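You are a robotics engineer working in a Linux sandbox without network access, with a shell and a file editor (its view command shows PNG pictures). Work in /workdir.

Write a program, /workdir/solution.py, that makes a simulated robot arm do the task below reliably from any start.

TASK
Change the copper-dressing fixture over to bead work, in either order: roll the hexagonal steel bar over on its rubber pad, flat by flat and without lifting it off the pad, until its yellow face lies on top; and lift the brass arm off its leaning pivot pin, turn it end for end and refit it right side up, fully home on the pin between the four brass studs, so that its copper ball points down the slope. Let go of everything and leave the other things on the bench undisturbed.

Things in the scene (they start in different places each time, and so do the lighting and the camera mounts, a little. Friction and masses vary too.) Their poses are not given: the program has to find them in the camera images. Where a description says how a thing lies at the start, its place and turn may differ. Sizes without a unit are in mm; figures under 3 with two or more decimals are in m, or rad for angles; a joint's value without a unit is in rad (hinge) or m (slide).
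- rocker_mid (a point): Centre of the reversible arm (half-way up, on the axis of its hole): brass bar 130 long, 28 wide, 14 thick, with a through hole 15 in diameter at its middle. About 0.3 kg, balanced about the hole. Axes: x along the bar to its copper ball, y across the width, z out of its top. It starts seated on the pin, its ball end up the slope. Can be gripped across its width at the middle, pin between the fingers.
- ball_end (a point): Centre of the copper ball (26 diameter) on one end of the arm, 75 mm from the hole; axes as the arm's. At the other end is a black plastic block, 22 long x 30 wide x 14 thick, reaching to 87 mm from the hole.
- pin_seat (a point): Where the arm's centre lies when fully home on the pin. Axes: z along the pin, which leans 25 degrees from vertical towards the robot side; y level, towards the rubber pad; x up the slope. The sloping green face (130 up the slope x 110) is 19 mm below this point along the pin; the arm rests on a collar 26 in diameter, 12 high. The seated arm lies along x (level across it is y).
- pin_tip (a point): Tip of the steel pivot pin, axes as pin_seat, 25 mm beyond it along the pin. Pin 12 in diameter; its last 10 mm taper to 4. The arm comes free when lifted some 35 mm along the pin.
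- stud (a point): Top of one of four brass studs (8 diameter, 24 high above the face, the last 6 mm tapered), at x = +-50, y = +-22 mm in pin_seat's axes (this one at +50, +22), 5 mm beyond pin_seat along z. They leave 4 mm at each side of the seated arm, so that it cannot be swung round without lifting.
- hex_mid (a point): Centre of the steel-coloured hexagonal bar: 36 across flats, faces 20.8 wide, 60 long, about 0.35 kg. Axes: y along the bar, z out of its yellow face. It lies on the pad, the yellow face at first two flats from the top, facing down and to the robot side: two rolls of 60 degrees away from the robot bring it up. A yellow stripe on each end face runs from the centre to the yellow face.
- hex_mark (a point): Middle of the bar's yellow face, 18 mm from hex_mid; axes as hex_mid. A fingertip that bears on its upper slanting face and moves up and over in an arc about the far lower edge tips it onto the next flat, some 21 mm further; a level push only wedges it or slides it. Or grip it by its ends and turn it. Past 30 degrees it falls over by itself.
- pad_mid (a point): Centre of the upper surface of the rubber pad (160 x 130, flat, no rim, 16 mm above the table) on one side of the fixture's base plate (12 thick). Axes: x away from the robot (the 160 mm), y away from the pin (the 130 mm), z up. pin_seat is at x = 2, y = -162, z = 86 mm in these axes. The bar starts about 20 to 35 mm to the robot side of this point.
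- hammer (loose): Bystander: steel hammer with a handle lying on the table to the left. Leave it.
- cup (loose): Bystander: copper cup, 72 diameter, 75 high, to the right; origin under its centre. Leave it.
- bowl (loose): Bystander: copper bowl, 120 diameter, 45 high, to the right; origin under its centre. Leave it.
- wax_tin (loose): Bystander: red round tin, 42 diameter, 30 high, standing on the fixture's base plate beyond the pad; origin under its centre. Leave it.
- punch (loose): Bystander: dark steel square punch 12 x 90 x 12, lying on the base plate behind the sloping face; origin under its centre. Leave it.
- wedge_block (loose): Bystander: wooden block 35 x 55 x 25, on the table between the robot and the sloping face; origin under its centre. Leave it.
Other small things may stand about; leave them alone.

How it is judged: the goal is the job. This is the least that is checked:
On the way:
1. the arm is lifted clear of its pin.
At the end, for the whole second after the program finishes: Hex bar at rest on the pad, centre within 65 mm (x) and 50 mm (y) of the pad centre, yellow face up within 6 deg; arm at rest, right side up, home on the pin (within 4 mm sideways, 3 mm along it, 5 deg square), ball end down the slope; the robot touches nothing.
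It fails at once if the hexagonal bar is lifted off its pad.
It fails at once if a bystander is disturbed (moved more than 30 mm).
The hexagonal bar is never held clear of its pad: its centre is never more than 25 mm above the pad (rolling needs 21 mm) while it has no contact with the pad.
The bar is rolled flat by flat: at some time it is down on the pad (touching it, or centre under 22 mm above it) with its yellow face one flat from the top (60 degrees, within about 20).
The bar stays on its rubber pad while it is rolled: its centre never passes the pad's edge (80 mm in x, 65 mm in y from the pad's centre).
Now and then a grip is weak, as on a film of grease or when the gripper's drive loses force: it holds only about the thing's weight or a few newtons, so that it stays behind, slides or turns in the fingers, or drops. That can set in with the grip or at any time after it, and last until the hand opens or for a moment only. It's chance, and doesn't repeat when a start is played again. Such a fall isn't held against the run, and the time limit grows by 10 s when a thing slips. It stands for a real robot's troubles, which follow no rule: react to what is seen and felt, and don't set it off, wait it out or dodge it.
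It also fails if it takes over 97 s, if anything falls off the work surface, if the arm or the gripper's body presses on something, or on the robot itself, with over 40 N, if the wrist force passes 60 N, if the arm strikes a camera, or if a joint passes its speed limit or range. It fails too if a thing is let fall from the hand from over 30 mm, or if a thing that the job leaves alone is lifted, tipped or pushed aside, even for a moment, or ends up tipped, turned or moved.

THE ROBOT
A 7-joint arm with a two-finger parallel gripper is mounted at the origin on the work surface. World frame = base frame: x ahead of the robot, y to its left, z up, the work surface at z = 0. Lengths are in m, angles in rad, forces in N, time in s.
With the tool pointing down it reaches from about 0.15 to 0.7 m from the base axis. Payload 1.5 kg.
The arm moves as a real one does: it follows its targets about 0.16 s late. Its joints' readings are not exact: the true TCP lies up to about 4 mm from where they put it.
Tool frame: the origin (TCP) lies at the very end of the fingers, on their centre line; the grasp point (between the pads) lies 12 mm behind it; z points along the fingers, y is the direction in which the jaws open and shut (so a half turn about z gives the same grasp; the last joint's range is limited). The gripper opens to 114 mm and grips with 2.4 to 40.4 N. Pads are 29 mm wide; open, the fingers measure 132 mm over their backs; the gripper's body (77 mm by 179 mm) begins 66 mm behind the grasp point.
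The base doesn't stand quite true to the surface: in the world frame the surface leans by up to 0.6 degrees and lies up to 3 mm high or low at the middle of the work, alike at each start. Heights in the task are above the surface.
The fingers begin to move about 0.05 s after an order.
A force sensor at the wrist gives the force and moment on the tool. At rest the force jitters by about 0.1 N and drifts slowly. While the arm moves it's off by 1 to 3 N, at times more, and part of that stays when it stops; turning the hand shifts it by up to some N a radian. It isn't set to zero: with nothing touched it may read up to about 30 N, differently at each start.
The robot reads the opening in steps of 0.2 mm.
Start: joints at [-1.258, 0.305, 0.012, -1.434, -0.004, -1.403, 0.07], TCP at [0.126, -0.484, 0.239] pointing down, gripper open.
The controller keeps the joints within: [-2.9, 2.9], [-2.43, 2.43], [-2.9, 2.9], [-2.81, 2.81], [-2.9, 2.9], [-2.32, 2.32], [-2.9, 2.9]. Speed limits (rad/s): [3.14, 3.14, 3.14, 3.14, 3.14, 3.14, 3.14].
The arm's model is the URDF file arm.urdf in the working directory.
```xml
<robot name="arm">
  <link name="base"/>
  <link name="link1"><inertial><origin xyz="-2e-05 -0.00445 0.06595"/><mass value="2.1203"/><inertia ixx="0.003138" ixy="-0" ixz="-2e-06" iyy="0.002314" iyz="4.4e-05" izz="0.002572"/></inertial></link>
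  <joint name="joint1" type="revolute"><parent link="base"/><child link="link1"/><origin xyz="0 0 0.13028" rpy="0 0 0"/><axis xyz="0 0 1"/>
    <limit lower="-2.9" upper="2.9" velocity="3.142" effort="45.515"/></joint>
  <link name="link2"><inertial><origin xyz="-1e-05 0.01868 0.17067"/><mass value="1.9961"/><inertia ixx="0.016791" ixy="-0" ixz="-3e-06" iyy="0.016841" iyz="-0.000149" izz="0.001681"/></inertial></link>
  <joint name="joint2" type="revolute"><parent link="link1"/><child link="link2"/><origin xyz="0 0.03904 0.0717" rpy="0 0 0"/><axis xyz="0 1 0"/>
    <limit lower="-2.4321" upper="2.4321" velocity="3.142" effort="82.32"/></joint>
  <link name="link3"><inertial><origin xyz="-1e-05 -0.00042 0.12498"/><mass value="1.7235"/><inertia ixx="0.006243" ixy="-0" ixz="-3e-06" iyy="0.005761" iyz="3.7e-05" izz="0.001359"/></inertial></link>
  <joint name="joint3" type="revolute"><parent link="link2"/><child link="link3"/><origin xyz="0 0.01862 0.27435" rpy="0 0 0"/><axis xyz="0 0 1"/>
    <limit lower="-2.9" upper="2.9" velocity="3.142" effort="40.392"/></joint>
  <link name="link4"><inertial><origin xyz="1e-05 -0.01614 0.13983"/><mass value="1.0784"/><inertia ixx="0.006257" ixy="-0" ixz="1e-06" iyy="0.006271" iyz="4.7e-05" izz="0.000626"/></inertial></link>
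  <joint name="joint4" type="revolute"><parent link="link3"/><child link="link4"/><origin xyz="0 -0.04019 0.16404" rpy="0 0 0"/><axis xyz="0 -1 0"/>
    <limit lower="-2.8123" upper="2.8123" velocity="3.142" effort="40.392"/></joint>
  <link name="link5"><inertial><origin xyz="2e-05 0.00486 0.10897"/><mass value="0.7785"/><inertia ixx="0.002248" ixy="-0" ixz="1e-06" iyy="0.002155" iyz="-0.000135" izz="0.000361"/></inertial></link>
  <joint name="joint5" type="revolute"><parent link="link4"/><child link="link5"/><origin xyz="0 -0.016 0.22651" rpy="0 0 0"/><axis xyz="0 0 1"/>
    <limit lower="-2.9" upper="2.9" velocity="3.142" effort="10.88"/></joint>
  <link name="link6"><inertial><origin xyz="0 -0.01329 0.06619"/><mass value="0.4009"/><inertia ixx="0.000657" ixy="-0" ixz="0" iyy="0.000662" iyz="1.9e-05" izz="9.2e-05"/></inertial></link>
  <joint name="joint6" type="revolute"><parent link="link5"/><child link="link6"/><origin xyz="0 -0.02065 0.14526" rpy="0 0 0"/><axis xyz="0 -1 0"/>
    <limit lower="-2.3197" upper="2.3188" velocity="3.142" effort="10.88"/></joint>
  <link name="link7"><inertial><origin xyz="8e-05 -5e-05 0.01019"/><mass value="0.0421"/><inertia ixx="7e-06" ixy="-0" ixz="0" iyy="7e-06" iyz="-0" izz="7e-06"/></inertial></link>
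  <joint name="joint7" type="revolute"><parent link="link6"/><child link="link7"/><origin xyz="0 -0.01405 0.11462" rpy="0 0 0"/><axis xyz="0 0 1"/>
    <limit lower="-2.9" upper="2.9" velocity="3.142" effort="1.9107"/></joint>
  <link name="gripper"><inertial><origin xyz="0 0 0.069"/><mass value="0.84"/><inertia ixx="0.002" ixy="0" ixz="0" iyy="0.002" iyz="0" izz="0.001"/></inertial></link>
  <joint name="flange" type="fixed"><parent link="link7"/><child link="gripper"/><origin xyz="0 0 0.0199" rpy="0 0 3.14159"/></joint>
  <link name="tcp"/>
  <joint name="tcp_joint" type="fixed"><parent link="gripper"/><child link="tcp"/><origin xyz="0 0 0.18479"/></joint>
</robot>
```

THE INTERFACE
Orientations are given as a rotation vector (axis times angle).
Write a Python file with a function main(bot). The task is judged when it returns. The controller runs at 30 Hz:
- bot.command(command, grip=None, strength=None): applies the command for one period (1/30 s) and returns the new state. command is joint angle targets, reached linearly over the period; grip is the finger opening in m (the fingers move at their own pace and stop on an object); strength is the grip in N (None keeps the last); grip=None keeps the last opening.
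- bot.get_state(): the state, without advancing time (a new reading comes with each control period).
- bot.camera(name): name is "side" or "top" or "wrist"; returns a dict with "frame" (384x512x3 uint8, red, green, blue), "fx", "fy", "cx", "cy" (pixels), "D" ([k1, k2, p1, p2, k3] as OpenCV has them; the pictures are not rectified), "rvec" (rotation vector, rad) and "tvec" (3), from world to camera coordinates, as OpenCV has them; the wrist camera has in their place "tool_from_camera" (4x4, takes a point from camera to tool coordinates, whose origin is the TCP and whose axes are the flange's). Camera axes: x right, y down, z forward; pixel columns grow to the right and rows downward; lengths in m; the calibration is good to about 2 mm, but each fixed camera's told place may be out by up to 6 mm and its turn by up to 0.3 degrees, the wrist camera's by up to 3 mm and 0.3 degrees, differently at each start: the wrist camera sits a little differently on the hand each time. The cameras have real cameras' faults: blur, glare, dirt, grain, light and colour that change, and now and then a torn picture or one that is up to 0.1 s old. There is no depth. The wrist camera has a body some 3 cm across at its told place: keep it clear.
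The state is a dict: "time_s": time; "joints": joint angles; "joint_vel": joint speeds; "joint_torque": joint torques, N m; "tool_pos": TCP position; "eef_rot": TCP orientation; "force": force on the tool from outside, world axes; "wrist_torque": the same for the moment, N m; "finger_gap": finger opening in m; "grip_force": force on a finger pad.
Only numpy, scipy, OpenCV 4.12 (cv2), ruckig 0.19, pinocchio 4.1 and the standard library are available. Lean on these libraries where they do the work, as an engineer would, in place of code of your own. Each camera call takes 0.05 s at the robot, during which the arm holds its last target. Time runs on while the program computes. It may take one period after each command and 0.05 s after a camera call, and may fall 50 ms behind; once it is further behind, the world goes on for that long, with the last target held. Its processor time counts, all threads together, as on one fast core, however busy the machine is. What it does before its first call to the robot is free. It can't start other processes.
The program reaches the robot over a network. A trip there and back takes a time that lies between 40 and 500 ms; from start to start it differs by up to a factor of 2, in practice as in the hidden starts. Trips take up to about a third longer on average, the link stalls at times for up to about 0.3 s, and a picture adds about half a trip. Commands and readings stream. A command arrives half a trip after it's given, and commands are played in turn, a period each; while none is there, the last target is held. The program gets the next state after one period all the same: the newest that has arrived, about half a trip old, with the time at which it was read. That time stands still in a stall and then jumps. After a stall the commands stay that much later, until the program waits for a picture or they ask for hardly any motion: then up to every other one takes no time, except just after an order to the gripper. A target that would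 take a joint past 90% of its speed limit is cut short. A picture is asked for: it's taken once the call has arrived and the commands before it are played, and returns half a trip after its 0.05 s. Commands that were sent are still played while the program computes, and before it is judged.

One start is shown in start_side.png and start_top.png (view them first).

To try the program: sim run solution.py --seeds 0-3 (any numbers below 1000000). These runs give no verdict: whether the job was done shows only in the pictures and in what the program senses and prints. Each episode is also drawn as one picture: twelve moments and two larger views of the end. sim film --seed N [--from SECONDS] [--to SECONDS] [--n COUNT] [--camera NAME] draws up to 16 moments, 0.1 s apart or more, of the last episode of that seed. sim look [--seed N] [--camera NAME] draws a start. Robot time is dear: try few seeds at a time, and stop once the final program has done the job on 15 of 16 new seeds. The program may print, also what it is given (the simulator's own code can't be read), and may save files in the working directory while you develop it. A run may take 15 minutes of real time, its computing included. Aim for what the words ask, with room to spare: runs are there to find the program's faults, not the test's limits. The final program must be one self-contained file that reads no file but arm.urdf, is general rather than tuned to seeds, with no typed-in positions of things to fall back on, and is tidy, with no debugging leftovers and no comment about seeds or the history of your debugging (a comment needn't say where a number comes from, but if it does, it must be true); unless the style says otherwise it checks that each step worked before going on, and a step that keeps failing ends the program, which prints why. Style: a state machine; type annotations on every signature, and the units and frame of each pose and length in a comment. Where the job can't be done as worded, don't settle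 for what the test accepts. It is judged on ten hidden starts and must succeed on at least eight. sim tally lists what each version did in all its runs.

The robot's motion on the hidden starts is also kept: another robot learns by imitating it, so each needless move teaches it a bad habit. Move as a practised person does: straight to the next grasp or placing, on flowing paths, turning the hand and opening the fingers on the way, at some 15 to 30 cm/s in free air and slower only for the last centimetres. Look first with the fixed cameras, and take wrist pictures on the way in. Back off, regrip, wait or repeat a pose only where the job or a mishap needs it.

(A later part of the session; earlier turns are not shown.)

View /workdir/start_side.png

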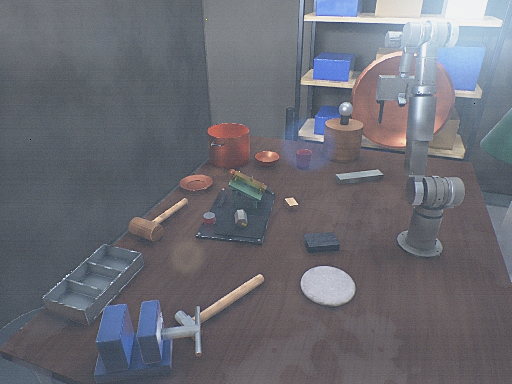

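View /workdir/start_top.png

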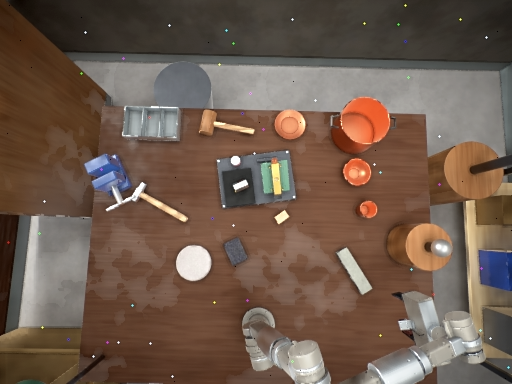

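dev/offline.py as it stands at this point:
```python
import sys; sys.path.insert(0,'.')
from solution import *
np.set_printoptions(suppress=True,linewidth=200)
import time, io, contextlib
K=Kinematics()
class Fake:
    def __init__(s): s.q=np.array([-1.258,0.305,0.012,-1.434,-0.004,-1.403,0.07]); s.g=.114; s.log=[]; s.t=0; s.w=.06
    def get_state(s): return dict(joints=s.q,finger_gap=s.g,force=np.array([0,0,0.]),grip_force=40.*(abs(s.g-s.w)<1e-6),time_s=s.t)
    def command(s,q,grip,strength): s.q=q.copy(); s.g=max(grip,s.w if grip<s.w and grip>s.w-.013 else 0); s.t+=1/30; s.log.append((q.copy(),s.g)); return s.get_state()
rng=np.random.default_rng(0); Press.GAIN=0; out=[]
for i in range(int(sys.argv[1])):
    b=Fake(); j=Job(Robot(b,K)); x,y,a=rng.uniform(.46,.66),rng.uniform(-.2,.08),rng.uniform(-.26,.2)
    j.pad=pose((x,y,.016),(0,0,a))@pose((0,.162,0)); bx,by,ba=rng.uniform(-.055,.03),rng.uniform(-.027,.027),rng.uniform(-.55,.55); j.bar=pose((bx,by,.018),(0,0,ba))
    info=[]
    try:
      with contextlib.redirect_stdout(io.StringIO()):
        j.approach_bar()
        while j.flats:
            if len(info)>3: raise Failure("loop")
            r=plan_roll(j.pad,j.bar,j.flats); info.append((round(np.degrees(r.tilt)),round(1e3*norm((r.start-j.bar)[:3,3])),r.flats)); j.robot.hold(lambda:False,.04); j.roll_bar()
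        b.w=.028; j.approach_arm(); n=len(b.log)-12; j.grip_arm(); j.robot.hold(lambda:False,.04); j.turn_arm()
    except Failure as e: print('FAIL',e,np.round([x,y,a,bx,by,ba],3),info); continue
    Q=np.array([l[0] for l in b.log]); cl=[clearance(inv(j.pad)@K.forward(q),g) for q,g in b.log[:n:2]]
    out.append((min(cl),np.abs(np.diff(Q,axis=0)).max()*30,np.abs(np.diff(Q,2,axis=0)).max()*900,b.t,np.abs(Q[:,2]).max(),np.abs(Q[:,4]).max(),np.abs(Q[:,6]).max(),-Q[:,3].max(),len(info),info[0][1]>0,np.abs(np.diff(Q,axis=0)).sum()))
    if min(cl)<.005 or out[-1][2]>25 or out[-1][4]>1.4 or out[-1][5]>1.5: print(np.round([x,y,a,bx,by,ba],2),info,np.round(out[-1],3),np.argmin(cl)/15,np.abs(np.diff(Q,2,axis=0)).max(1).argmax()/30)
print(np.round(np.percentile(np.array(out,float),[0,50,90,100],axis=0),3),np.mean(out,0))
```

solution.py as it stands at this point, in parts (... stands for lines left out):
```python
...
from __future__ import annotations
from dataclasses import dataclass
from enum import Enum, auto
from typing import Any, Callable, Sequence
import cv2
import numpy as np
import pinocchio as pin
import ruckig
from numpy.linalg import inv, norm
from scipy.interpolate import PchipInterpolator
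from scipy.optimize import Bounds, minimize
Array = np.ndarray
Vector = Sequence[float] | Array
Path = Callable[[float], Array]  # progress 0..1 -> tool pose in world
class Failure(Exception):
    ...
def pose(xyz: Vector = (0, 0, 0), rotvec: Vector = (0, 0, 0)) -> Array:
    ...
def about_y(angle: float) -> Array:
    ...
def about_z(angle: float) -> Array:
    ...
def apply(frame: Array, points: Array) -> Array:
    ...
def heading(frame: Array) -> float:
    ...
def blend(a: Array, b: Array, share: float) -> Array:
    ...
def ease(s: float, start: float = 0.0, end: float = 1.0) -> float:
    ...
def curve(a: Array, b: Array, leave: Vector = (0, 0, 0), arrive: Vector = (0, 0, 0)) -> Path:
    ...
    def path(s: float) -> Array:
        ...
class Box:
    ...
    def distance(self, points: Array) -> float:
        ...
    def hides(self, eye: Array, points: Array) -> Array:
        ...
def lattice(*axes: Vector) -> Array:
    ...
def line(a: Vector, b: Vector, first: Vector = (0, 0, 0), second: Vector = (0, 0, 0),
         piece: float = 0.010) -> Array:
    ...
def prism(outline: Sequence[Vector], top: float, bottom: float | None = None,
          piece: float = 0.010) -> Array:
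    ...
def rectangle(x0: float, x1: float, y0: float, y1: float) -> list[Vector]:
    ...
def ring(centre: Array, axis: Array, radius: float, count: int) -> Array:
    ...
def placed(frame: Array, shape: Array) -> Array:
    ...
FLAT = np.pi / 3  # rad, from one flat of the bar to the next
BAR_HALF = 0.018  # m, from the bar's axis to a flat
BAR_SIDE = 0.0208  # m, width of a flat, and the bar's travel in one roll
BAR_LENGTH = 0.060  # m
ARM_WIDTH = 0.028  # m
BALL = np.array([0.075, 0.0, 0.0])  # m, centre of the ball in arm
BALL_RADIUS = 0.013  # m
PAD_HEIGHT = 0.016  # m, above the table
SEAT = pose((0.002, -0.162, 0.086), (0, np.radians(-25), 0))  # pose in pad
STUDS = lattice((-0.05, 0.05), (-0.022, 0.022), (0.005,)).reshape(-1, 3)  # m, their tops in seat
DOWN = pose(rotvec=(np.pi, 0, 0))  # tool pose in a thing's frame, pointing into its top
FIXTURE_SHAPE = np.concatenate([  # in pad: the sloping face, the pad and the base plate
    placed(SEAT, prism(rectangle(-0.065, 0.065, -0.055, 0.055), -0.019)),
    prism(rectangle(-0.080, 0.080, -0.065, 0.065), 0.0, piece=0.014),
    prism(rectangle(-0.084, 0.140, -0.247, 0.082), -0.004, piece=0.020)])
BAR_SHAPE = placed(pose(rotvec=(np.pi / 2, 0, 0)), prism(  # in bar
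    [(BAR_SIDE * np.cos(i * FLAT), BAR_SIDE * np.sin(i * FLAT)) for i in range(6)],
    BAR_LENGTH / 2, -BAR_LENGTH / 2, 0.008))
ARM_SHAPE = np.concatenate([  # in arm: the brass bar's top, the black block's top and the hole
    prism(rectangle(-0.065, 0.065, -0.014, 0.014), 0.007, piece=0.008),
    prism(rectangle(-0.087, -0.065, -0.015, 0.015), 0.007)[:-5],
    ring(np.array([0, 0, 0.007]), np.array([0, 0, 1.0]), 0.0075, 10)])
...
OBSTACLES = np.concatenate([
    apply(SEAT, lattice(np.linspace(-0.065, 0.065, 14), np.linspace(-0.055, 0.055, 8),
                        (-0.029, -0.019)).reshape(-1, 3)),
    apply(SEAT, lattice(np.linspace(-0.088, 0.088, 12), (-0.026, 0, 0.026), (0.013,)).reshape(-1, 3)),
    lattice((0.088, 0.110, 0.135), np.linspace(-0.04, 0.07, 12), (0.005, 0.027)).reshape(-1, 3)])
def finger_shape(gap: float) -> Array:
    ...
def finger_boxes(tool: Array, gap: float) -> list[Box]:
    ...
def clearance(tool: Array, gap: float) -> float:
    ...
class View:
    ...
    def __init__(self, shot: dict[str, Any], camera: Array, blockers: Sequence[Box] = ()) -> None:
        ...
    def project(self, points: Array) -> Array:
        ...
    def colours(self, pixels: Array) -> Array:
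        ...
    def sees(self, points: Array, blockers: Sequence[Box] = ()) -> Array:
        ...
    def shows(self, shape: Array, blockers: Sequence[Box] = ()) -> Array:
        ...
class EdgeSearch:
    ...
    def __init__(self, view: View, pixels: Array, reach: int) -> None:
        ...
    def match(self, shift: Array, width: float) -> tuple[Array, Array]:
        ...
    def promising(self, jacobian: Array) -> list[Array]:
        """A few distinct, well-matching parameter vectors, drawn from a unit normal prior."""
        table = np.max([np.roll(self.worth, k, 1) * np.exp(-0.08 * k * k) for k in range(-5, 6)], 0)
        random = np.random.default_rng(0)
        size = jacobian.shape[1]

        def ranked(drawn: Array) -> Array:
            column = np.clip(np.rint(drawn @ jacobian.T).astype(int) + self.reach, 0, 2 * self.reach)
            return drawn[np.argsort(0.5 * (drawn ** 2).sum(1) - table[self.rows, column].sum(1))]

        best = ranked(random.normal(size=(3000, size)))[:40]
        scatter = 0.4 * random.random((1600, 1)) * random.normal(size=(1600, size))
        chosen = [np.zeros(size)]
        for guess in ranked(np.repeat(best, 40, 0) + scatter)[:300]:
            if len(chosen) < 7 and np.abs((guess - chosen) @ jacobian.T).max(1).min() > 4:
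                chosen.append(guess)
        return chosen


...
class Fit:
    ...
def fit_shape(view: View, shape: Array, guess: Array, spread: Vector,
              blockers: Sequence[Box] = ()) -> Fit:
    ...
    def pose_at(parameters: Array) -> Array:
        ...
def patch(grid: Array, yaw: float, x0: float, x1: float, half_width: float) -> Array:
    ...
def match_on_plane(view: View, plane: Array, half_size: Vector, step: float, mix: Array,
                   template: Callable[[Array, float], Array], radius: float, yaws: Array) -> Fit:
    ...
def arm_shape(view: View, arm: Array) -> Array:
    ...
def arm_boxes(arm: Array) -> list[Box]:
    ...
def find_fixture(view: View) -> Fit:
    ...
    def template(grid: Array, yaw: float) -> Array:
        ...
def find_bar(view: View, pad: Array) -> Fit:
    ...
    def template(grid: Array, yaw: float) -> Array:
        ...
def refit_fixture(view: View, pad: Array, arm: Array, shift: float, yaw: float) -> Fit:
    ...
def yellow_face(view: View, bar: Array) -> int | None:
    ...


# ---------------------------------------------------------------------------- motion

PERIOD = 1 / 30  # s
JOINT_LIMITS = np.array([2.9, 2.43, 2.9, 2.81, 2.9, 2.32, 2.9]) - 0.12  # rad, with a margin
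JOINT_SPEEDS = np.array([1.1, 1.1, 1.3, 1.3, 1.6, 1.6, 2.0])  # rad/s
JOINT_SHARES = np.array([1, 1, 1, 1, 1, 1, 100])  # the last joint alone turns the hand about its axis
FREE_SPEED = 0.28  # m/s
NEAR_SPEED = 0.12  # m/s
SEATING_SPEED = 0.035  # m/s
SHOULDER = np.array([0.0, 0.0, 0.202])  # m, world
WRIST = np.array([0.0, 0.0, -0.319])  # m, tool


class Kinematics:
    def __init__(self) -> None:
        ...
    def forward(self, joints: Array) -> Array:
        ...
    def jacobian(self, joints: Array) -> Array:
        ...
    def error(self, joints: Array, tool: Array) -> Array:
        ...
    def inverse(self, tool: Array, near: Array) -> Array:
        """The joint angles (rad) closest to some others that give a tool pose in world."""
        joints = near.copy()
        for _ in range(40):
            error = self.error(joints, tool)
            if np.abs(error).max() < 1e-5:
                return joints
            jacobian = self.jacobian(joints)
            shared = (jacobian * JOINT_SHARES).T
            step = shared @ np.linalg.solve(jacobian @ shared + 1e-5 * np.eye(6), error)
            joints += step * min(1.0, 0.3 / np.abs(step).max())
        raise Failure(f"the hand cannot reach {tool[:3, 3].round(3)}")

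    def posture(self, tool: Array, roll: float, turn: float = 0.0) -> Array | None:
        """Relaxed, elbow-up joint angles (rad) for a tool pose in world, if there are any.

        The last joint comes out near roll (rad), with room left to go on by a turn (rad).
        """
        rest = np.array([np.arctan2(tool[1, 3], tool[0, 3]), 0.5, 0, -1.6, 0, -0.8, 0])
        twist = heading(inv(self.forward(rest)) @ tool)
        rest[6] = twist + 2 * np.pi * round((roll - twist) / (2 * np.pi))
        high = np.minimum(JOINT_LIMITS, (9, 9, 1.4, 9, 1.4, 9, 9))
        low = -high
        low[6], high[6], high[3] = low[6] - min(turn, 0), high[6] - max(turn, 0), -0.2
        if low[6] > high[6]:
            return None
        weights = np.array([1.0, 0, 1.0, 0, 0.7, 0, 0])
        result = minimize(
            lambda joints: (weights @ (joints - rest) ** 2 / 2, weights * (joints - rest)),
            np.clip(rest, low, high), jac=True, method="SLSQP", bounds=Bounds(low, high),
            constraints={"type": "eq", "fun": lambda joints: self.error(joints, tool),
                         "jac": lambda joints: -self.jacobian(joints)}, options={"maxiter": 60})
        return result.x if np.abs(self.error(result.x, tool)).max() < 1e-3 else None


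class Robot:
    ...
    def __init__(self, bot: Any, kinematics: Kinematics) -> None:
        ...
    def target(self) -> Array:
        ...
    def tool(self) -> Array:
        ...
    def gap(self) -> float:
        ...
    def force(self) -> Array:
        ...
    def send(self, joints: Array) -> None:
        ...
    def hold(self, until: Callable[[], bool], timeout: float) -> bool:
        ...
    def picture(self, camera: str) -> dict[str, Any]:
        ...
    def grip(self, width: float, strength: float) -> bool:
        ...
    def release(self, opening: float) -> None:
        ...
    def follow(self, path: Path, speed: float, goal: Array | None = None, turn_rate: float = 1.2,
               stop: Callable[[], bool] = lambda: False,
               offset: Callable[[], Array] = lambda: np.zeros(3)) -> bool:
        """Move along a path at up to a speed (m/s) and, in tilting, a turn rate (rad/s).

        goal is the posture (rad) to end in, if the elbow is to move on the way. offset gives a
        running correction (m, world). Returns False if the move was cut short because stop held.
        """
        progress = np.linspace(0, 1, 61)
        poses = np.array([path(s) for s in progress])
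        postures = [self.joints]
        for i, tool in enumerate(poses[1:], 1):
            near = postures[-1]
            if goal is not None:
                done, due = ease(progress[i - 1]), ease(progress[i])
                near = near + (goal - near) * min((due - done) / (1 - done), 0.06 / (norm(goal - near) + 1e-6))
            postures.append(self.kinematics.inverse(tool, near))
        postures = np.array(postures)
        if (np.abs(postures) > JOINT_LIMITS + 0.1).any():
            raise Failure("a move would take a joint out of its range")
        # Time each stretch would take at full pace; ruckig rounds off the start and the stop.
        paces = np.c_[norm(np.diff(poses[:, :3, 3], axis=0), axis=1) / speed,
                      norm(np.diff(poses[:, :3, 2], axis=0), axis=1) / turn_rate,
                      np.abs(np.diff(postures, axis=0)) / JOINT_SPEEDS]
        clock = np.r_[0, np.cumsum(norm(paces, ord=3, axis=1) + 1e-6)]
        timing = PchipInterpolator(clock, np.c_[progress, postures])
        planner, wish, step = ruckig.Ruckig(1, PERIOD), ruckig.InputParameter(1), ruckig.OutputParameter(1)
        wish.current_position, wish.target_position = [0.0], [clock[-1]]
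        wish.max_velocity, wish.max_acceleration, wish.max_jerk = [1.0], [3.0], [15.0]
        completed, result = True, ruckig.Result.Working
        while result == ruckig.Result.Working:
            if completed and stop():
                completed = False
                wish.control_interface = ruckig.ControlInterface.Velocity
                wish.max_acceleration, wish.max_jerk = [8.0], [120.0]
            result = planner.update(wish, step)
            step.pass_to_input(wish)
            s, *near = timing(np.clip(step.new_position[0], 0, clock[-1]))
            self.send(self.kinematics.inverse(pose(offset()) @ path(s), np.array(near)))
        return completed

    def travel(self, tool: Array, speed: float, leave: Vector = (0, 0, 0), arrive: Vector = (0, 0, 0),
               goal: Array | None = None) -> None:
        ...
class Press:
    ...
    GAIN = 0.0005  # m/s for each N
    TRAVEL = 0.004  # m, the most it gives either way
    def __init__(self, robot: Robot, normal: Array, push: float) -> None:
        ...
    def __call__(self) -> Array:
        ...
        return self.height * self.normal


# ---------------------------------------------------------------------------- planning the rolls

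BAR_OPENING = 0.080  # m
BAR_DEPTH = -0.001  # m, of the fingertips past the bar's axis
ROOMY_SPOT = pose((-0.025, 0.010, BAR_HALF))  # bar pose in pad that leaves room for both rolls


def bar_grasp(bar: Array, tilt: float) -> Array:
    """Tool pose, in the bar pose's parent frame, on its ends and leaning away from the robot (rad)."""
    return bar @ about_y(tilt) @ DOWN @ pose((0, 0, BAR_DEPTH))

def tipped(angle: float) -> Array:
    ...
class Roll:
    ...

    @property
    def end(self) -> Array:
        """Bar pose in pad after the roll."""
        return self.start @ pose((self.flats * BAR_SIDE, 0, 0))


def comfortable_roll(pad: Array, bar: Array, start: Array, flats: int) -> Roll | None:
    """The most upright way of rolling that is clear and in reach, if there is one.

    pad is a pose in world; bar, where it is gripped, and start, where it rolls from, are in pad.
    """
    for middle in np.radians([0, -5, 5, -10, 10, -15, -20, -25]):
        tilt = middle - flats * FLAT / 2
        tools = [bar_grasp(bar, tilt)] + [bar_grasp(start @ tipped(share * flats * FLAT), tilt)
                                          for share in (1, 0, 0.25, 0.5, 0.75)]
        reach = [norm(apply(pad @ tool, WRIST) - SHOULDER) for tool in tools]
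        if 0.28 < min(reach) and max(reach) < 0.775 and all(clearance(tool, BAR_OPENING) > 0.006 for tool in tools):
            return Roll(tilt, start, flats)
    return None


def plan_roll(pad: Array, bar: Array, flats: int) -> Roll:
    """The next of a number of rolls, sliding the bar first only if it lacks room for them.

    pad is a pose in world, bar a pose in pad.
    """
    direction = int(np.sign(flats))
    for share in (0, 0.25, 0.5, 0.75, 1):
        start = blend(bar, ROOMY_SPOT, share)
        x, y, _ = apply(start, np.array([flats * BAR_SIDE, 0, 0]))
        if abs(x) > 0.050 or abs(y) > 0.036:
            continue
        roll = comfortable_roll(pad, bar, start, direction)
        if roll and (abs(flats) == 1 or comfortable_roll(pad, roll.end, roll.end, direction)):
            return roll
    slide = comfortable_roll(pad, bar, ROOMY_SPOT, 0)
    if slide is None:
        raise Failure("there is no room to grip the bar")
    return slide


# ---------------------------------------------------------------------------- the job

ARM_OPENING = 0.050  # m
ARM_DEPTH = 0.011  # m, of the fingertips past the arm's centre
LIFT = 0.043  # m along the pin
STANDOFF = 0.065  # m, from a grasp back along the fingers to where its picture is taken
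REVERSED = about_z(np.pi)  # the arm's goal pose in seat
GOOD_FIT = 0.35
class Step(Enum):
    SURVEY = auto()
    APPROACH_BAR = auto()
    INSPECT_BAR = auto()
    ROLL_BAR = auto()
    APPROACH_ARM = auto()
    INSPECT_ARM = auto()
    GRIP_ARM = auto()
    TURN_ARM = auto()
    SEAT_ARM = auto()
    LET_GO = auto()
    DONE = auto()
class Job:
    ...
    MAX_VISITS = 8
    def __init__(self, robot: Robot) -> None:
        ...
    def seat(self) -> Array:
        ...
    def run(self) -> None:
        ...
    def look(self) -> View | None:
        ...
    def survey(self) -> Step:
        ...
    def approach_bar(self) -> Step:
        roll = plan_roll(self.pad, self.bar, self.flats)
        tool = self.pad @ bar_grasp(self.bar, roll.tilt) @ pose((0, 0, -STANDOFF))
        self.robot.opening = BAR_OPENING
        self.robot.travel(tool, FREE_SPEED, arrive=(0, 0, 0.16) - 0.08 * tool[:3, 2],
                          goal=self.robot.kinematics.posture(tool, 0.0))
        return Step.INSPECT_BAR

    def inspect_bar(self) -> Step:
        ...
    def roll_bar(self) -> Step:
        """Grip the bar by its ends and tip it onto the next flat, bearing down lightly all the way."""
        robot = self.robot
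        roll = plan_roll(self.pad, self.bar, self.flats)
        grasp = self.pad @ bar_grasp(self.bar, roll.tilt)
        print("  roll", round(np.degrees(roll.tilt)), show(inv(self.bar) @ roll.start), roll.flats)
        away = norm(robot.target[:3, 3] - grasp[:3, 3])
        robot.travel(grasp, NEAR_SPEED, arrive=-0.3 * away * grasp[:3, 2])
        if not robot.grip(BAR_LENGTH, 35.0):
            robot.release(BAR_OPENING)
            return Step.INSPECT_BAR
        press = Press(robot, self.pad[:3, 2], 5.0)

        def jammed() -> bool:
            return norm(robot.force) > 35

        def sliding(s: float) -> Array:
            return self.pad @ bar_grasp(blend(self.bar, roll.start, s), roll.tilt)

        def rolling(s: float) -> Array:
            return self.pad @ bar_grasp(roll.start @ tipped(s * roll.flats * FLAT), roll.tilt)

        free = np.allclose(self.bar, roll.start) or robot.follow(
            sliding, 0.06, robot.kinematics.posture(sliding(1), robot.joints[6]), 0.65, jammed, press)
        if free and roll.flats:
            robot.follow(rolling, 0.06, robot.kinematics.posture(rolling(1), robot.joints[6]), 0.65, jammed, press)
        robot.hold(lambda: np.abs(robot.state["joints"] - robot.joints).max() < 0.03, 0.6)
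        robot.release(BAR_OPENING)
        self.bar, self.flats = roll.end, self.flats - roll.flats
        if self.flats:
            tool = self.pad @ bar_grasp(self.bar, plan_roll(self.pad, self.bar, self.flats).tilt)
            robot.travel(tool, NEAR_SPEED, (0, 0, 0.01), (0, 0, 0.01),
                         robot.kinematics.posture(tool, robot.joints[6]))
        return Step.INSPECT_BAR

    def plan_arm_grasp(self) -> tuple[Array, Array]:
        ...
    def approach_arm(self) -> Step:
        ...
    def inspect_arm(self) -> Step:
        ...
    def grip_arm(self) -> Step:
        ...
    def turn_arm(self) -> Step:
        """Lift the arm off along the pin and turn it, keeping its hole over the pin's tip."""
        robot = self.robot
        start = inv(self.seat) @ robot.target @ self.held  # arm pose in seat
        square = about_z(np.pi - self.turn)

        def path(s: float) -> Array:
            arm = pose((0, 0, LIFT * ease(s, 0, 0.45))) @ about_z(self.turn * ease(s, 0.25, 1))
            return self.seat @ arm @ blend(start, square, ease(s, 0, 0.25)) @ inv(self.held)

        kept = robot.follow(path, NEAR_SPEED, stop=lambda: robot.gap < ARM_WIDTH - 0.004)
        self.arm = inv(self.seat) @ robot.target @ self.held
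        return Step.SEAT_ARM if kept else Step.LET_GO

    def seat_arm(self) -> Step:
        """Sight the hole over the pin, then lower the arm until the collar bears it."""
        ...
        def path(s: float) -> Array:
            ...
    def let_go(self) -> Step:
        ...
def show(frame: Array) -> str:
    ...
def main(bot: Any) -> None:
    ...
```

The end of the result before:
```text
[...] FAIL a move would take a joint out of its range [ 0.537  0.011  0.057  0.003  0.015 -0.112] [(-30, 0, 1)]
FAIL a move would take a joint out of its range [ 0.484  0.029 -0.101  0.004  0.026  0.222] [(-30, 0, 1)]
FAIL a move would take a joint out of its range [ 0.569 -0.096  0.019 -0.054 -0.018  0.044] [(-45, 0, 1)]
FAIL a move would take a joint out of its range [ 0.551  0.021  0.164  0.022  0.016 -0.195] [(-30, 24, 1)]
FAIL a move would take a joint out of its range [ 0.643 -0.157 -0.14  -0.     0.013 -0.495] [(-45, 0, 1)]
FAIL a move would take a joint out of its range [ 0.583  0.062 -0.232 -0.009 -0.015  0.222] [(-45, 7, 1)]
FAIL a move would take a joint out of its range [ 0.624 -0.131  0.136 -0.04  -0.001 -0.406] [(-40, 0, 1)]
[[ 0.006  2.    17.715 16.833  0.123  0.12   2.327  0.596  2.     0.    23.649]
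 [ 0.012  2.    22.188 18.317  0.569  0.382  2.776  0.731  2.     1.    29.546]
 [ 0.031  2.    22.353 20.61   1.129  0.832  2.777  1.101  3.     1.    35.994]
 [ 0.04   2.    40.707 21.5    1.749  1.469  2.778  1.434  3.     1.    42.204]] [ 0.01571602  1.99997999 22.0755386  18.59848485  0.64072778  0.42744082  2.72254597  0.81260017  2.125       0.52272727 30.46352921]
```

```bash
cd /workdir; python - <<'E'
s=open('solution.py').read()
s=s.replace("""            shared = (jacobian * JOINT_SHARES).T
            step = shared @ np.linalg.solve(jacobian @ shared + 1e-5 * np.eye(6), error)
""","""            step = jacobian.T @ np.linalg.solve(jacobian @ jacobian.T + 1e-5 * np.eye(6), error)
""")
s=s.replace("JOINT_SHARES = np.array([1, 1, 1, 1, 1, 1, 100])  # the last joint alone turns the hand about its axis\n","")
s=s.replace('''    def posture(self''','''    def trace(self, poses: Array, start: Array, goal: Array) -> Array:
        """The shortest run of joint angles (rad) from start to goal through tool poses in world.

        The last joint's travel is free, so that it alone turns the hand about its axis.
        """
        run = np.linspace(start, goal, len(poses))
        run[:, 6] = start[6] + np.cumsum([0] + [heading(inv(a) @ b) for a, b in zip(poses, poses[1:])])
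        run[:, 6] += np.linspace(0, goal[6] - run[-1, 6], len(poses))
        for _ in range(30):
            errors = np.array([self.error(joints, tool) for joints, tool in zip(run[1:-1], poses[1:-1])])
            left, sizes, right = np.linalg.svd([self.jacobian(joints) for joints in run[1:-1]])
            step = np.einsum("nij,ni,nki,nk->nj", right[:, :6], sizes / (sizes ** 2 + 1e-5), left, errors)
            run[1:-1] += step * min(1.0, 0.3 / np.abs(step).max())
            swivel = right[:, 6, :6]
            coupling = -np.einsum("nj,nj->n", swivel[1:], swivel[:-1])
            stiffness = np.diag(2.002 * (swivel ** 2).sum(1)) + np.diag(coupling, 1) + np.diag(coupling, -1)
            slide = np.linalg.solve(stiffness, (swivel * np.diff(run[:, :6], 2, axis=0)).sum(1))
            if max(np.abs(step).max(), np.abs(slide).max()) < 0.005:
                break
            run[1:-1] += right[:, 6] * slide[:, None] * min(0.7, 0.2 / np.abs(slide).max())
        return run

    def posture(self''')
a=s.index("        progress = np.linspace(0, 1, 61)"); b=s.index("        if (np.abs(postures) > JOINT")
s=s[:a]+'''        progress = np.linspace(0, 1, 41)
        poses = np.array([path(s) for s in progress])
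        goal = self.kinematics.inverse(poses[-1], self.joints if goal is None else goal)
        postures = self.kinematics.trace(poses, self.joints, goal)
'''+s[b:]
s=s.replace("robot.follow(path, NEAR_SPEED, stop=lambda: robot.gap < ARM_WIDTH - 0.004)","robot.follow(path, NEAR_SPEED, robot.joints - self.turn * np.eye(7)[6],\n                            stop=lambda: robot.gap < ARM_WIDTH - 0.004)")
open('solution.py','w').write(s)
E
i=0; for cfg in 0.7 2 5 15; do i=$((i+1)); cp dev/offline.py /tmp/t$i/dev; sed "s/np.array(\[1.0, 0, 1.0, 0, 0.7, 0, 0\])/np.array([1.0, 0, 1.0, 0, $cfg, 0, 0])/" solution.py > /tmp/t$i/solution.py; (cd /tmp/t$i; timeout 900 python -u dev/offline.py 200 > out 2>&1) & done; wait; for i in 1 2 3 4; do echo == $i; grep -c FAIL /tmp/t$i/out; grep FAIL /tmp/t$i/out | head -4; tail -4 /tmp/t$i/out; done
```

```text
== 1
2
FAIL loop [ 0.645  0.071 -0.253  0.018  0.026  0.503] [(0, 46, 0), (0, 0, 0), (0, 0, 0), (0, 0, 0)]
FAIL a move would take a joint out of its range [ 0.51   0.031  0.036 -0.037 -0.02  -0.412] [(-45, 8, 1)]
[[   0.006    2.001   15.373   16.633    0.082    0.208    2.222    0.58     2.       0.      23.792]
 [   0.011    2.001   21.725   18.2      0.641    0.767    2.776    0.748    2.       0.      33.595]
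 [   0.029    2.002   22.259   19.773    0.999    1.413    2.78     1.246    2.       1.      38.471]
 [   0.043   46.585 1400.859   21.433    2.455    2.355    2.797    1.434    3.       1.      50.146]] [ 0.01444662  3.16486398 58.62116235 18.43653199  0.6326636   0.81854244  2.70145563  0.8580699   2.05555556  0.45959596 33.34806291]
== 2
1
FAIL loop [ 0.645  0.071 -0.253  0.018  0.026  0.503] [(0, 46, 0), (0, 0, 0), (0, 0, 0), (0, 0, 0)]
[[   0.006    2.001   15.373   16.633    0.102    0.159    2.258    0.586    2.       0.      23.759]
 [   0.01     2.001   21.76    18.167    0.689    0.52     2.777    0.752    2.       0.      32.795]
 [   0.029    2.002   22.312   19.48     1.017    0.918    2.78     1.266    2.       1.      37.22 ]
 [   0.043   46.607 1405.486   21.433    2.461    2.332    2.797    1.434    3.       1.      49.7  ]] [ 0.01440985  2.94736715 51.68743875 18.38207705  0.67975476  0.57377757  2.71310961  0.8655628   2.05527638  0.46231156 32.51340864]
== 3
1
FAIL loop [ 0.645  0.071 -0.253  0.018  0.026  0.503] [(0, 46, 0), (0, 0, 0), (0, 0, 0), (0, 0, 0)]
[[   0.006    2.001   12.704   16.667    0.122    0.111    2.313    0.586    2.       0.      23.736]
 [   0.01     2.001   21.836   18.367    0.736    0.487    2.777    0.757    2.       0.      33.136]
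 [   0.029    2.002   22.408   19.4      1.051    0.738    2.78     1.284    2.       1.      37.595]
 [   0.043   77.956 2339.873   21.533    2.444    2.194    2.797    1.434    3.       1.      45.242]] [ 0.01440742  3.16075607 57.78212517 18.43718593  0.74282053  0.49905962  2.72914919  0.8698823   2.05527638  0.46231156 32.74580674]
== 4
1
FAIL loop [ 0.645  0.071 -0.253  0.018  0.026  0.503] [(0, 46, 0), (0, 0, 0), (0, 0, 0), (0, 0, 0)]
[[   0.006    2.001   12.704   16.733    0.123    0.106    2.368    0.586    2.       0.      23.72 ]
 [   0.01     2.001   21.862   18.433    0.778    0.487    2.778    0.763    2.       0.      33.461]
 [   0.029    2.002   22.571   19.48     1.055    0.737    2.782    1.296    2.       1.      38.35 ]
 [   0.043   46.198 1388.945   22.467    2.424    1.731    2.797    1.434    3.       1.      54.304]] [ 0.01441464  3.10169974 56.27033111 18.50452261  0.784725    0.49364022  2.74933459  0.87361245  2.05527638  0.46231156 33.24271764]
```

```bash
cd /workdir; cp /tmp/t2/solution.py .; grep -v FAIL /tmp/t2/out | head -20; cat > dev/one.py <<'E'
import sys,re
src=open('dev/offline.py').read().split("rng=")[0]; exec(src)
Press.GAIN=0
x,y,a,bx,by,ba=map(float,sys.argv[1:])
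b=Fake(); j=Job(Robot(b,K)); j.pad=pose((x,y,.016),(0,0,a))@pose((0,.162,0)); j.bar=pose((bx,by,.018),(0,0,ba))
o=K.trace
def tr(p,s,g):
    r=o(p,s,g); print(s.round(2),g.round(2),np.abs(np.diff(r,axis=0)).max().round(2)); return r
K.trace=tr
j.approach_bar()
while j.flats: j.robot.hold(lambda:False,.04); j.roll_bar()
b.w=.028; j.approach_arm()
E
grep -v FAIL /tmp/t2/out | awk '/\] \[\(/' | python -c "
import sys,re,subprocess
n=0
for l in sys.stdin:
    v=re.findall(r'\[([^\[\]()]*)\]',l)
    if float(v[1].split()[1])>3 and n<3: n+=1; print(l); print(subprocess.run(['python','dev/one.py']+v[0].split(),capture_output=True,text=True).stdout)"
```

```text
[ 0.47 -0.18  0.14 -0.   -0.   -0.37] [(-30, 19, 1), (-30, 0, 1)] [   0.016   34.197 1052.052   20.       0.74     2.332    2.368    1.312    2.       1.      38.969] 14.733333333333333 5.933333333333334
[ 0.58 -0.15  0.19 -0.05 -0.   -0.12] [(-40, 0, 1), (-50, 0, 1)] [  0.008  12.085 425.871  16.867   0.207   0.353   2.485   1.312   2.      0.     25.577] 6.866666666666666 2.7666666666666666
[ 0.48 -0.18 -0.01 -0.04  0.02 -0.53] [(-35, 0, 1), (-40, 0, 1)] [ 0.01   2.001 22.029 17.6    0.933  1.615  2.575  1.434  2.     0.    35.688] 12.2 15.666666666666666
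[ 0.53 -0.07 -0.16 -0.02 -0.01 -0.24] [(-50, 0, 1), (-55, 0, 1)] [   0.01    46.607 1405.486   19.833    2.09     0.77     2.772    1.389    2.       0.      44.894] 14.466666666666667 3.3333333333333335
[ 0.48 -0.08  0.03 -0.02  0.01 -0.3 ] [(-40, 0, 1), (-50, 0, 1)] [   0.008   34.864 1038.211   20.967    2.461    1.288    2.774    1.434    2.       0.      49.7  ] 15.6 6.433333333333334
[ 0.48 -0.02  0.07 -0.02 -0.02 -0.1 ] [(-30, 13, 1), (-30, 0, 1)] [  0.009   5.036 157.261  19.533   0.832   1.592   2.771   1.195   2.      1.     40.285] 14.2 5.6
[ 0.5  -0.07  0.2  -0.05 -0.01 -0.18] [(-30, 17, 1), (-30, 0, 1)] [   0.008   36.204 1111.836   20.133    0.845    2.294    2.572    1.305    2.       1.      42.148] 14.933333333333334 6.3
[ 0.57 -0.1   0.02 -0.05 -0.02  0.04] [(-45, 0, 1), (-50, 0, 1)] [   0.007   33.274 1013.708   20.       1.97     1.192    2.778    1.348    2.       0.      41.483] 14.733333333333333 3.7333333333333334
[ 0.51 -0.1   0.13 -0.05  0.02 -0.18] [(-30, 0, 1), (-30, 0, 1)] [ 0.017  2.001 22.076 17.9    0.574  1.829  2.625  1.281  2.     0.    35.404] 12.333333333333334 15.966666666666667
[[   0.006    2.001   15.373   16.633    0.102    0.159    2.258    0.586    2.       0.      23.759]
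 [   0.01     2.001   21.76    18.167    0.689    0.52     2.777    0.752    2.       0.      32.795]
 [   0.029    2.002   22.312   19.48     1.017    0.918    2.78     1.266    2.       1.      37.22 ]
 [   0.043   46.607 1405.486   21.433    2.461    2.332    2.797    1.434    3.       1.      49.7  ]] [ 0.01440985  2.94736715 51.68743875 18.38207705  0.67975476  0.57377757  2.71310961  0.8655628   2.05527638  0.46231156 32.51340864]
[ 0.47 -0.18  0.14 -0.   -0.   -0.37] [(-30, 19, 1), (-30, 0, 1)] [   0.016   34.197 1052.052   20.       0.74     2.332    2.368    1.312    2.       1.      38.969] 14.733333333333333 5.933333333333334

[-1.26  0.3   0.01 -1.43 -0.   -1.4   0.07] [ 0.06 -0.    0.12 -2.46 -0.81 -0.28  1.15] 0.16
  roll -30 [-20.2   0.2   0. ] [ 0.   0.  15.9] 1
[ 0.06 -0.    0.12 -2.46 -0.81 -0.28  1.15] [ 0.04  0.23 -0.03 -2.45 -1.97 -0.12  2.18] 0.05
[ 0.04  0.23 -0.03 -2.45 -1.97 -0.12  2.18] [ 0.02  0.18  0.02 -2.43 -0.   -0.   -0.01] 1.29
[ 0.02  0.18  0.02 -2.43 -0.   -0.   -0.01] [ 0.03  0.75  0.02 -1.42 -0.01 -1.49  0.01] 0.05
[ 0.03  0.75  0.02 -1.42 -0.01 -1.49  0.01] [ 0.03  0.22  0.01 -2.38 -0.   -0.02 -0.  ] 0.05
  roll -30 [0. 0. 0.] [ 0.  0. -0.] 1
[ 0.03  0.22  0.01 -2.38 -0.   -0.02 -0.  ] [ 0.03  0.22  0.01 -2.38 -0.   -0.02 -0.  ] 0.0
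[ 0.03  0.22  0.01 -2.38 -0.   -0.02 -0.  ] [ 0.03  0.79  0.02 -1.34 -0.01 -1.53  0.01] 0.05
[ 0.03  0.79  0.02 -1.34 -0.01 -1.53  0.01] [-0.54  0.12  0.06 -1.97  0.37 -0.72 -0.86] 0.04

[ 0.58 -0.15  0.19 -0.05 -0.   -0.12] [(-40, 0, 1), (-50, 0, 1)] [  0.008  12.085 425.871  16.867   0.207   0.353   2.485   1.312   2.      0.     25.577] 6.866666666666666 2.7666666666666666

[-1.26  0.3   0.01 -1.43 -0.   -1.4   0.07] [ 0.03  0.09  0.04 -2.36  0.   -0.07 -0.01] 0.06
  roll -35 [ 0. -0.  0.] [ 0. -0. -0.] 1
[ 0.03  0.09  0.04 -2.36  0.   -0.07 -0.01] [ 0.06  0.31 -0.   -2.32 -0.04  0.1   0.04] 0.01
[ 0.06  0.31 -0.   -2.32 -0.04  0.1   0.04] [ 0.06  0.83  0.02 -1.22 -0.01 -1.53  0.  ] 0.05
[ 0.06  0.83  0.02 -1.22 -0.01 -1.53  0.  ] [ 0.04  0.38  0.02 -2.4   0.01  0.43 -0.02] 0.07
  roll -45 [0. 0. 0.] [ 0. -0. -0.] 1
[ 0.04  0.38  0.02 -2.4   0.01  0.43 -0.02] [ 0.04  0.38  0.02 -2.4   0.01  0.43 -0.02] 0.0
[ 0.04  0.38  0.02 -2.4   0.01  0.43 -0.02] [ 0.06  0.75  0.02 -1.33 -0.01 -1.33  0.  ] 0.06
[ 0.06  0.75  0.02 -1.33 -0.01 -1.33  0.  ] [-0.44  0.3   0.14 -1.75  0.25 -0.73 -0.66] 0.03

[ 0.53 -0.07 -0.16 -0.02 -0.01 -0.24] [(-50, 0, 1), (-55, 0, 1)] [   0.01    46.607 1405.486   19.833    2.09     0.77     2.772    1.389    2.       0.      44.894] 14.466666666666667 3.3333333333333335

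[-1.26  0.3   0.01 -1.43 -0.   -1.4   0.07] [ 1.51  0.95 -1.09 -2.2   0.    0.01  1.23] 1.47
  roll -50 [ 0. -0.  0.] [ 0.  0. -0.] 1
[ 1.51  0.95 -1.09 -2.2   0.    0.01  1.23] [ 1.31  1.04 -0.99 -2.15  0.    0.14  1.22] 0.01
[ 1.31  1.04 -0.99 -2.15  0.    0.14  1.22] [ 0.11  0.7   0.06 -1.39  0.06 -1.2   0.53] 0.04
[ 0.11  0.7   0.06 -1.39  0.06 -1.2   0.53] [ 1.31  1.15 -1.01 -2.13  0.13  0.22  1.17] 0.06
  roll -55 [ 0. -0.  0.] [ 0.  0. -0.] 1
[ 1.31  1.15 -1.01 -2.13  0.13  0.22  1.17] [ 1.31  1.15 -1.01 -2.13  0.13  0.22  1.17] 0.0
[ 1.31  1.15 -1.01 -2.13  0.13  0.22  1.17] [ 0.13  0.68  0.04 -1.41  0.02 -1.12  0.54] 0.04
[ 0.13  0.68  0.04 -1.41  0.02 -1.12  0.54] [-0.49  0.08  0.5  -2.07 -0.2  -0.58  0.31] 0.03
```

```bash
cd /workdir; python - <<'E'
s=open('solution.py').read()
s=s.replace("def comfortable_roll(pad: Array, bar: Array, start: Array, flats: int) -> Roll | None:","def comfortable_roll(kinematics: Kinematics, pad: Array, bar: Array, start: Array, flats: int) -> Roll | None:")
s=s.replace("comfortable_roll(pad,","comfortable_roll(kinematics, pad,").replace("def plan_roll(pad:","def plan_roll(kinematics: Kinematics, pad:").replace("plan_roll(self.pad","plan_roll(self.robot.kinematics, self.pad")
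s=s.replace("""        if 0.28 < min(reach) and max(reach) < 0.775 and all(clearance(tool, BAR_OPENING) > 0.006 for tool in tools):
            return Roll(tilt, start, flats)
""","""        if min(reach) < 0.28 or max(reach) > 0.78 or any(clearance(tool, BAR_OPENING) < 0.006 for tool in tools):
            continue
        postures = [kinematics.posture(pad @ tool, 0.0) for tool in (tools[0], tools[2])]
        if all(joints is not None and norm(joints[[2, 4]]) < 0.9 for joints in postures):
            return Roll(tilt, start, flats)
""")
s=s.replace("[0, -5, 5, -10, 10, -15, -20, -25]","[0, 5, -5, 10, -10, -15, -20, -25]")
s=s.replace("robot.travel(grasp, NEAR_SPEED, arrive=-0.3 * away * grasp[:3, 2])","robot.travel(grasp, NEAR_SPEED, arrive=-0.3 * away * grasp[:3, 2],\n                     goal=robot.kinematics.posture(grasp, robot.joints[6]))")
s=s.replace("""        return run

""","""        if np.abs(np.diff(run[:, :6], axis=0)).max() > 0.25:  # goal lies on another branch: give it up
            for i in range(1, len(run)):
                run[i] = self.inverse(poses[i], run[i - 1])
        return run

""")
open('solution.py','w').write(s)
s=open('dev/offline.py').read()
s=s.replace("plan_roll(j.pad","plan_roll(K,j.pad").replace("default_rng(0)","default_rng(int(sys.argv[2]))")
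open('dev/offline.py','w').write(s)
E
for i in 1 2 3 4; do (timeout 900 python -u dev/offline.py 200 $i > /tmp/out$i 2>&1) & done; wait; for i in 1 2 3 4; do tail -12 /tmp/out$i; done
```

```text
FAIL a move would take a joint out of its range [ 0.598 -0.15  -0.078 -0.055 -0.013 -0.087] [(-45, 0, 1), (-50, 0, 1)]
FAIL there is no room to grip the bar [ 0.525  0.065  0.184  0.029 -0.025  0.359] []
FAIL a move would take a joint out of its range [ 0.564 -0.164 -0.019 -0.009 -0.    -0.323] [(-50, 0, 1), (-55, 0, 1)]
FAIL a move would take a joint out of its range [ 0.624 -0.106  0.057 -0.036 -0.008 -0.127] [(-50, 0, 1), (-50, 0, 1)]
FAIL loop [ 0.654  0.035 -0.255 -0.015  0.005  0.427] [(0, 11, 0), (0, 0, 0), (0, 0, 0), (0, 0, 0)]
FAIL a move would take a joint out of its range [ 0.637 -0.016  0.161 -0.025 -0.004 -0.144] [(-50, 0, 1), (-55, 0, 1)]
[ 0.57 -0.1   0.09 -0.04 -0.01 -0.08] [(-45, 0, 1), (-50, 0, 1)] [ 0.007  2.002 19.247 17.867  2.714  0.74   2.769  1.434  2.     0.    32.18 ] 12.533333333333333 15.9
[[ 0.005  2.001 16.733 16.633  0.1    0.151  2.303  0.54   2.     0.    24.169]
 [ 0.013  2.001 21.654 18.183  0.597  0.508  2.775  0.777  2.     1.    31.956]
 [ 0.029  2.002 22.24  19.257  0.878  0.694  2.78   1.147  2.     1.    35.359]
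 [ 0.043  2.002 22.398 21.4    2.714  1.259  2.791  1.434  3.     1.    38.255]] [ 0.01534253  2.00137883 21.28880807 18.26907216  0.61026509  0.50863582  2.70261713  0.83820828  2.05154639  0.55154639 31.53657198]
FAIL a move would take a joint out of its range [ 0.565 -0.198 -0.192 -0.037 -0.003 -0.217] [(-45, 0, 1)]
FAIL a move would take a joint out of its range [ 0.636 -0.077  0.027 -0.033 -0.012 -0.028] [(-50, 0, 1), (-55, 0, 1)]
FAIL a move would take a joint out of its range [ 0.563 -0.181  0.188  0.002 -0.003 -0.39 ] [(-45, 15, 1)]
FAIL a move would take a joint out of its range [ 0.564 -0.098  0.056 -0.022 -0.005 -0.253] [(-50, 0, 1), (-55, 0, 1)]
FAIL there is no room to grip the bar [ 0.524  0.041 -0.248  0.024 -0.026  0.467] []
[[ 0.006  2.001 16.315 16.4    0.1    0.13   2.261  0.53   2.     0.    23.16 ]
 [ 0.011  2.001 21.796 18.167  0.613  0.506  2.776  0.724  2.     0.    31.869]
 [ 0.031  2.002 22.278 19.22   0.894  0.74   2.78   1.197  2.     1.    35.932]
 [ 0.052  2.003 22.4   21.033  1.176  1.222  2.794  1.42   3.     1.    40.563]] [ 0.01562459  2.00137226 21.40592895 18.25470085  0.60007538  0.50506086  2.70721201  0.82821411  2.06153846  0.4974359  31.51596521]
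FAIL there is no room to grip the bar [ 0.545  0.064 -0.205  0.025 -0.025  0.482] []
FAIL a move would take a joint out of its range [ 0.565  0.074 -0.02  -0.048 -0.023  0.105] [(-50, 0, 1), (-55, 0, 1)]
FAIL a move would take a joint out of its range [ 0.594  0.011  0.173 -0.022 -0.006 -0.11 ] [(-50, 0, 1), (-55, 0, 1)]
[[ 0.006  2.001 16.746 16.667  0.102  0.13   2.274  0.54   2.     0.    23.845]
 [ 0.012  2.001 21.695 18.233  0.597  0.501  2.777  0.72   2.     1.    31.938]
 [ 0.026  2.001 22.241 19.233  0.89   0.713  2.78   1.123  2.     1.    35.94 ]
 [ 0.04   2.002 22.395 20.933  1.119  0.965  2.789  1.278  3.     1.    39.94 ]] [ 0.01422974  2.00133551 21.46491702 18.30456853  0.58657721  0.4946919   2.71912506  0.80856593  2.06598985  0.55837563 31.47597196]
FAIL loop [ 0.653  0.06  -0.108  0.017 -0.018 -0.225] [(0, 51, 0), (0, 0, 0), (0, 0, 0), (0, 0, 0)]
FAIL a move would take a joint out of its range [ 0.631 -0.1    0.112 -0.051 -0.015 -0.132] [(-45, 0, 1), (-50, 0, 1)]
FAIL a move would take a joint out of its range [ 0.555 -0.12   0.003 -0.026 -0.008 -0.163] [(-50, 0, 1), (-55, 0, 1)]
FAIL loop [ 0.645  0.035 -0.169  0.002  0.019 -0.346] [(0, 29, 0), (0, 0, 0), (0, 0, 0), (0, 0, 0)]
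[[ 0.006  2.001 16.443 16.6    0.094  0.161  2.32   0.545  2.     0.    24.554]
 [ 0.013  2.001 21.67  18.1    0.623  0.511  2.776  0.719  2.     0.    32.2  ]
 [ 0.033  2.002 22.277 19.317  0.9    0.746  2.78   1.166  2.     1.    35.605]
 [ 0.043  2.003 22.405 21.367  1.177  0.904  2.793  1.434  3.     1.    38.243]] [ 0.01621211  2.00138838 21.23422696 18.21020408  0.60942788  0.50245484  2.71504975  0.81733657  2.04081633  0.4744898  31.57693319]
```

```bash
cd /workdir; python - <<'E'
s=open('solution.py').read()
a=s.index("def comfortable_roll("); b=s.index("# ---------------------------------------------------------------------------- the job")
s=s[:a]+'''def comfortable_roll(kinematics: Kinematics, pad: Array, bar: Array, start: Array, flats: int,
                     lean: float) -> Roll | None:
    """The most upright way of rolling that is clear and in easy reach, if there is one.

    pad is a pose in world; bar, where it is gripped, and start, where it rolls from, are in pad.
    Half-way through the roll the hand leans by at most lean (rad).
    """
    for middle in np.radians([0, 5, -5, 10, -10, -15, -20, -25, -30]):
        if abs(middle) > lean:
            break
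        tilt = middle - flats * FLAT / 2
        tools = [bar_grasp(bar, tilt)] + [bar_grasp(start @ tipped(share * flats * FLAT), tilt)
                                          for share in (0, 1, 0.25, 0.5, 0.75)]
        reach = [norm(apply(pad @ tool, WRIST) - SHOULDER) for tool in tools]
        if min(reach) < 0.28 or max(reach) > 0.78 or any(clearance(tool, BAR_OPENING) < 0.006 for tool in tools):
            continue
        postures = (kinematics.posture(pad @ tool, 0.0) for tool in tools[:2])
        if all(joints is not None and norm(joints[[2, 4]]) < 0.9 for joints in postures):
            return Roll(tilt, start, flats)
    return None


def plan_roll(kinematics: Kinematics, pad: Array, bar: Array, flats: int) -> Roll:
    """The next of a number of rolls, sliding the bar first only if it lacks room for them.

    pad is a pose in world, bar a pose in pad.
    """
    direction = int(np.sign(flats))
    # The farther off the pad, the more the hand must lean towards the robot to reach over it.
    usual = np.radians(np.interp(norm(pad[:2, 3]), (0.60, 0.70), (11, 31)))
    for lean in (usual, usual + np.radians(10)):
        for share in (0, 0.25, 0.5, 0.75, 1):
            start = blend(bar, ROOMY_SPOT, share)
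            x, y, _ = apply(start, np.array([flats * BAR_SIDE, 0, 0]))
            if abs(x) > 0.050 or abs(y) > 0.036:
                continue
            roll = comfortable_roll(kinematics, pad, bar, start, direction, lean)
            if roll and (abs(flats) == 1 or comfortable_roll(kinematics, pad, roll.end, roll.end, direction, lean)):
                return roll
    slide = comfortable_roll(kinematics, pad, bar, ROOMY_SPOT, 0, FLAT)
    if slide is None:
        raise Failure("there is no room to grip the bar")
    return slide


'''+s[b:]
s=s.replace("ROOMY_SPOT = pose((-0.025, 0.010, BAR_HALF))","ROOMY_SPOT = pose((-0.030, 0.010, BAR_HALF))")
s=s.replace("arrive=(0, 0, 0.16) - 0.08 * tool[:3, 2],","arrive=(0, 0, 0.20),")
open('solution.py','w').write(s)
E
for i in 1 2 3 4; do (timeout 900 python -u dev/offline.py 200 $i > /tmp/out$i 2>&1) & done; wait; for i in 1 2 3 4; do tail -12 /tmp/out$i; done
```

```text
FAIL there is no room to grip the bar [ 0.525  0.065  0.184  0.029 -0.025  0.359] []
FAIL loop [ 0.654  0.035 -0.255 -0.015  0.005  0.427] [(0, 16, 0), (0, 0, 0), (0, 0, 0), (0, 0, 0)]
[[ 0.005  2.001 16.733 16.6    0.092  0.151  2.303  0.54   2.     0.    24.035]
 [ 0.013  2.001 21.682 18.15   0.571  0.494  2.775  0.748  2.     1.    31.576]
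 [ 0.029  2.002 22.249 19.21   0.869  0.681  2.78   1.132  2.     1.    34.862]
 [ 0.043  2.002 22.398 20.933  1.15   1.259  2.791  1.401  3.     1.    38.061]] [ 0.01519156  2.00136905 21.32625729 18.22760943  0.57847978  0.4835882   2.70421767  0.82560928  2.04040404  0.59090909 31.14168264]
FAIL there is no room to grip the bar [ 0.524  0.041 -0.248  0.024 -0.026  0.467] []
[[ 0.006  2.001 16.315 16.333  0.1    0.13   2.261  0.53   2.     0.    23.012]
 [ 0.012  2.001 21.805 18.133  0.574  0.467  2.776  0.716  2.     1.    31.403]
 [ 0.031  2.002 22.282 19.14   0.847  0.671  2.78   1.161  2.     1.    35.183]
 [ 0.052  2.003 22.4   21.     1.176  0.982  2.794  1.42   3.     1.    39.123]] [ 0.01596814  2.0013715  21.41520332 18.21658291  0.56898619  0.46516046  2.70666432  0.81072051  2.06030151  0.55276382 31.02414501]
FAIL there is no room to grip the bar [ 0.545  0.064 -0.205  0.025 -0.025  0.482] []
[[ 0.005  2.001 16.746 16.633  0.102  0.13   2.274  0.535  2.     0.    23.711]
 [ 0.012  2.001 21.695 18.267  0.583  0.463  2.777  0.713  2.     1.    31.295]
 [ 0.026  2.001 22.24  19.14   0.863  0.673  2.78   1.132  2.     1.    35.262]
 [ 0.04   2.002 22.395 21.033  1.119  0.965  2.789  1.283  3.     1.    39.771]] [ 0.01424164  2.00133465 21.46849976 18.27671692  0.56653201  0.4662727   2.71948496  0.79785486  2.06030151  0.59798995 31.09582409]
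FAIL loop [ 0.653  0.06  -0.108  0.017 -0.018 -0.225] [(0, 55, 0), (0, 0, 0), (0, 0, 0), (0, 0, 0)]
[[ 0.005  2.001 16.443 16.567  0.087  0.161  2.32   0.54   2.     0.    24.381]
 [ 0.013  2.001 21.684 18.067  0.604  0.476  2.776  0.708  2.     1.    31.604]
 [ 0.033  2.002 22.286 19.153  0.852  0.672  2.78   1.166  2.     1.    35.003]
 [ 0.043  2.003 22.405 21.4    1.177  0.904  2.793  1.434  3.     1.    38.338]] [ 0.01619862  2.00138739 21.24810806 18.1681742   0.5884755   0.4732036   2.71556482  0.81018234  2.03517588  0.50251256 31.18764098]
```

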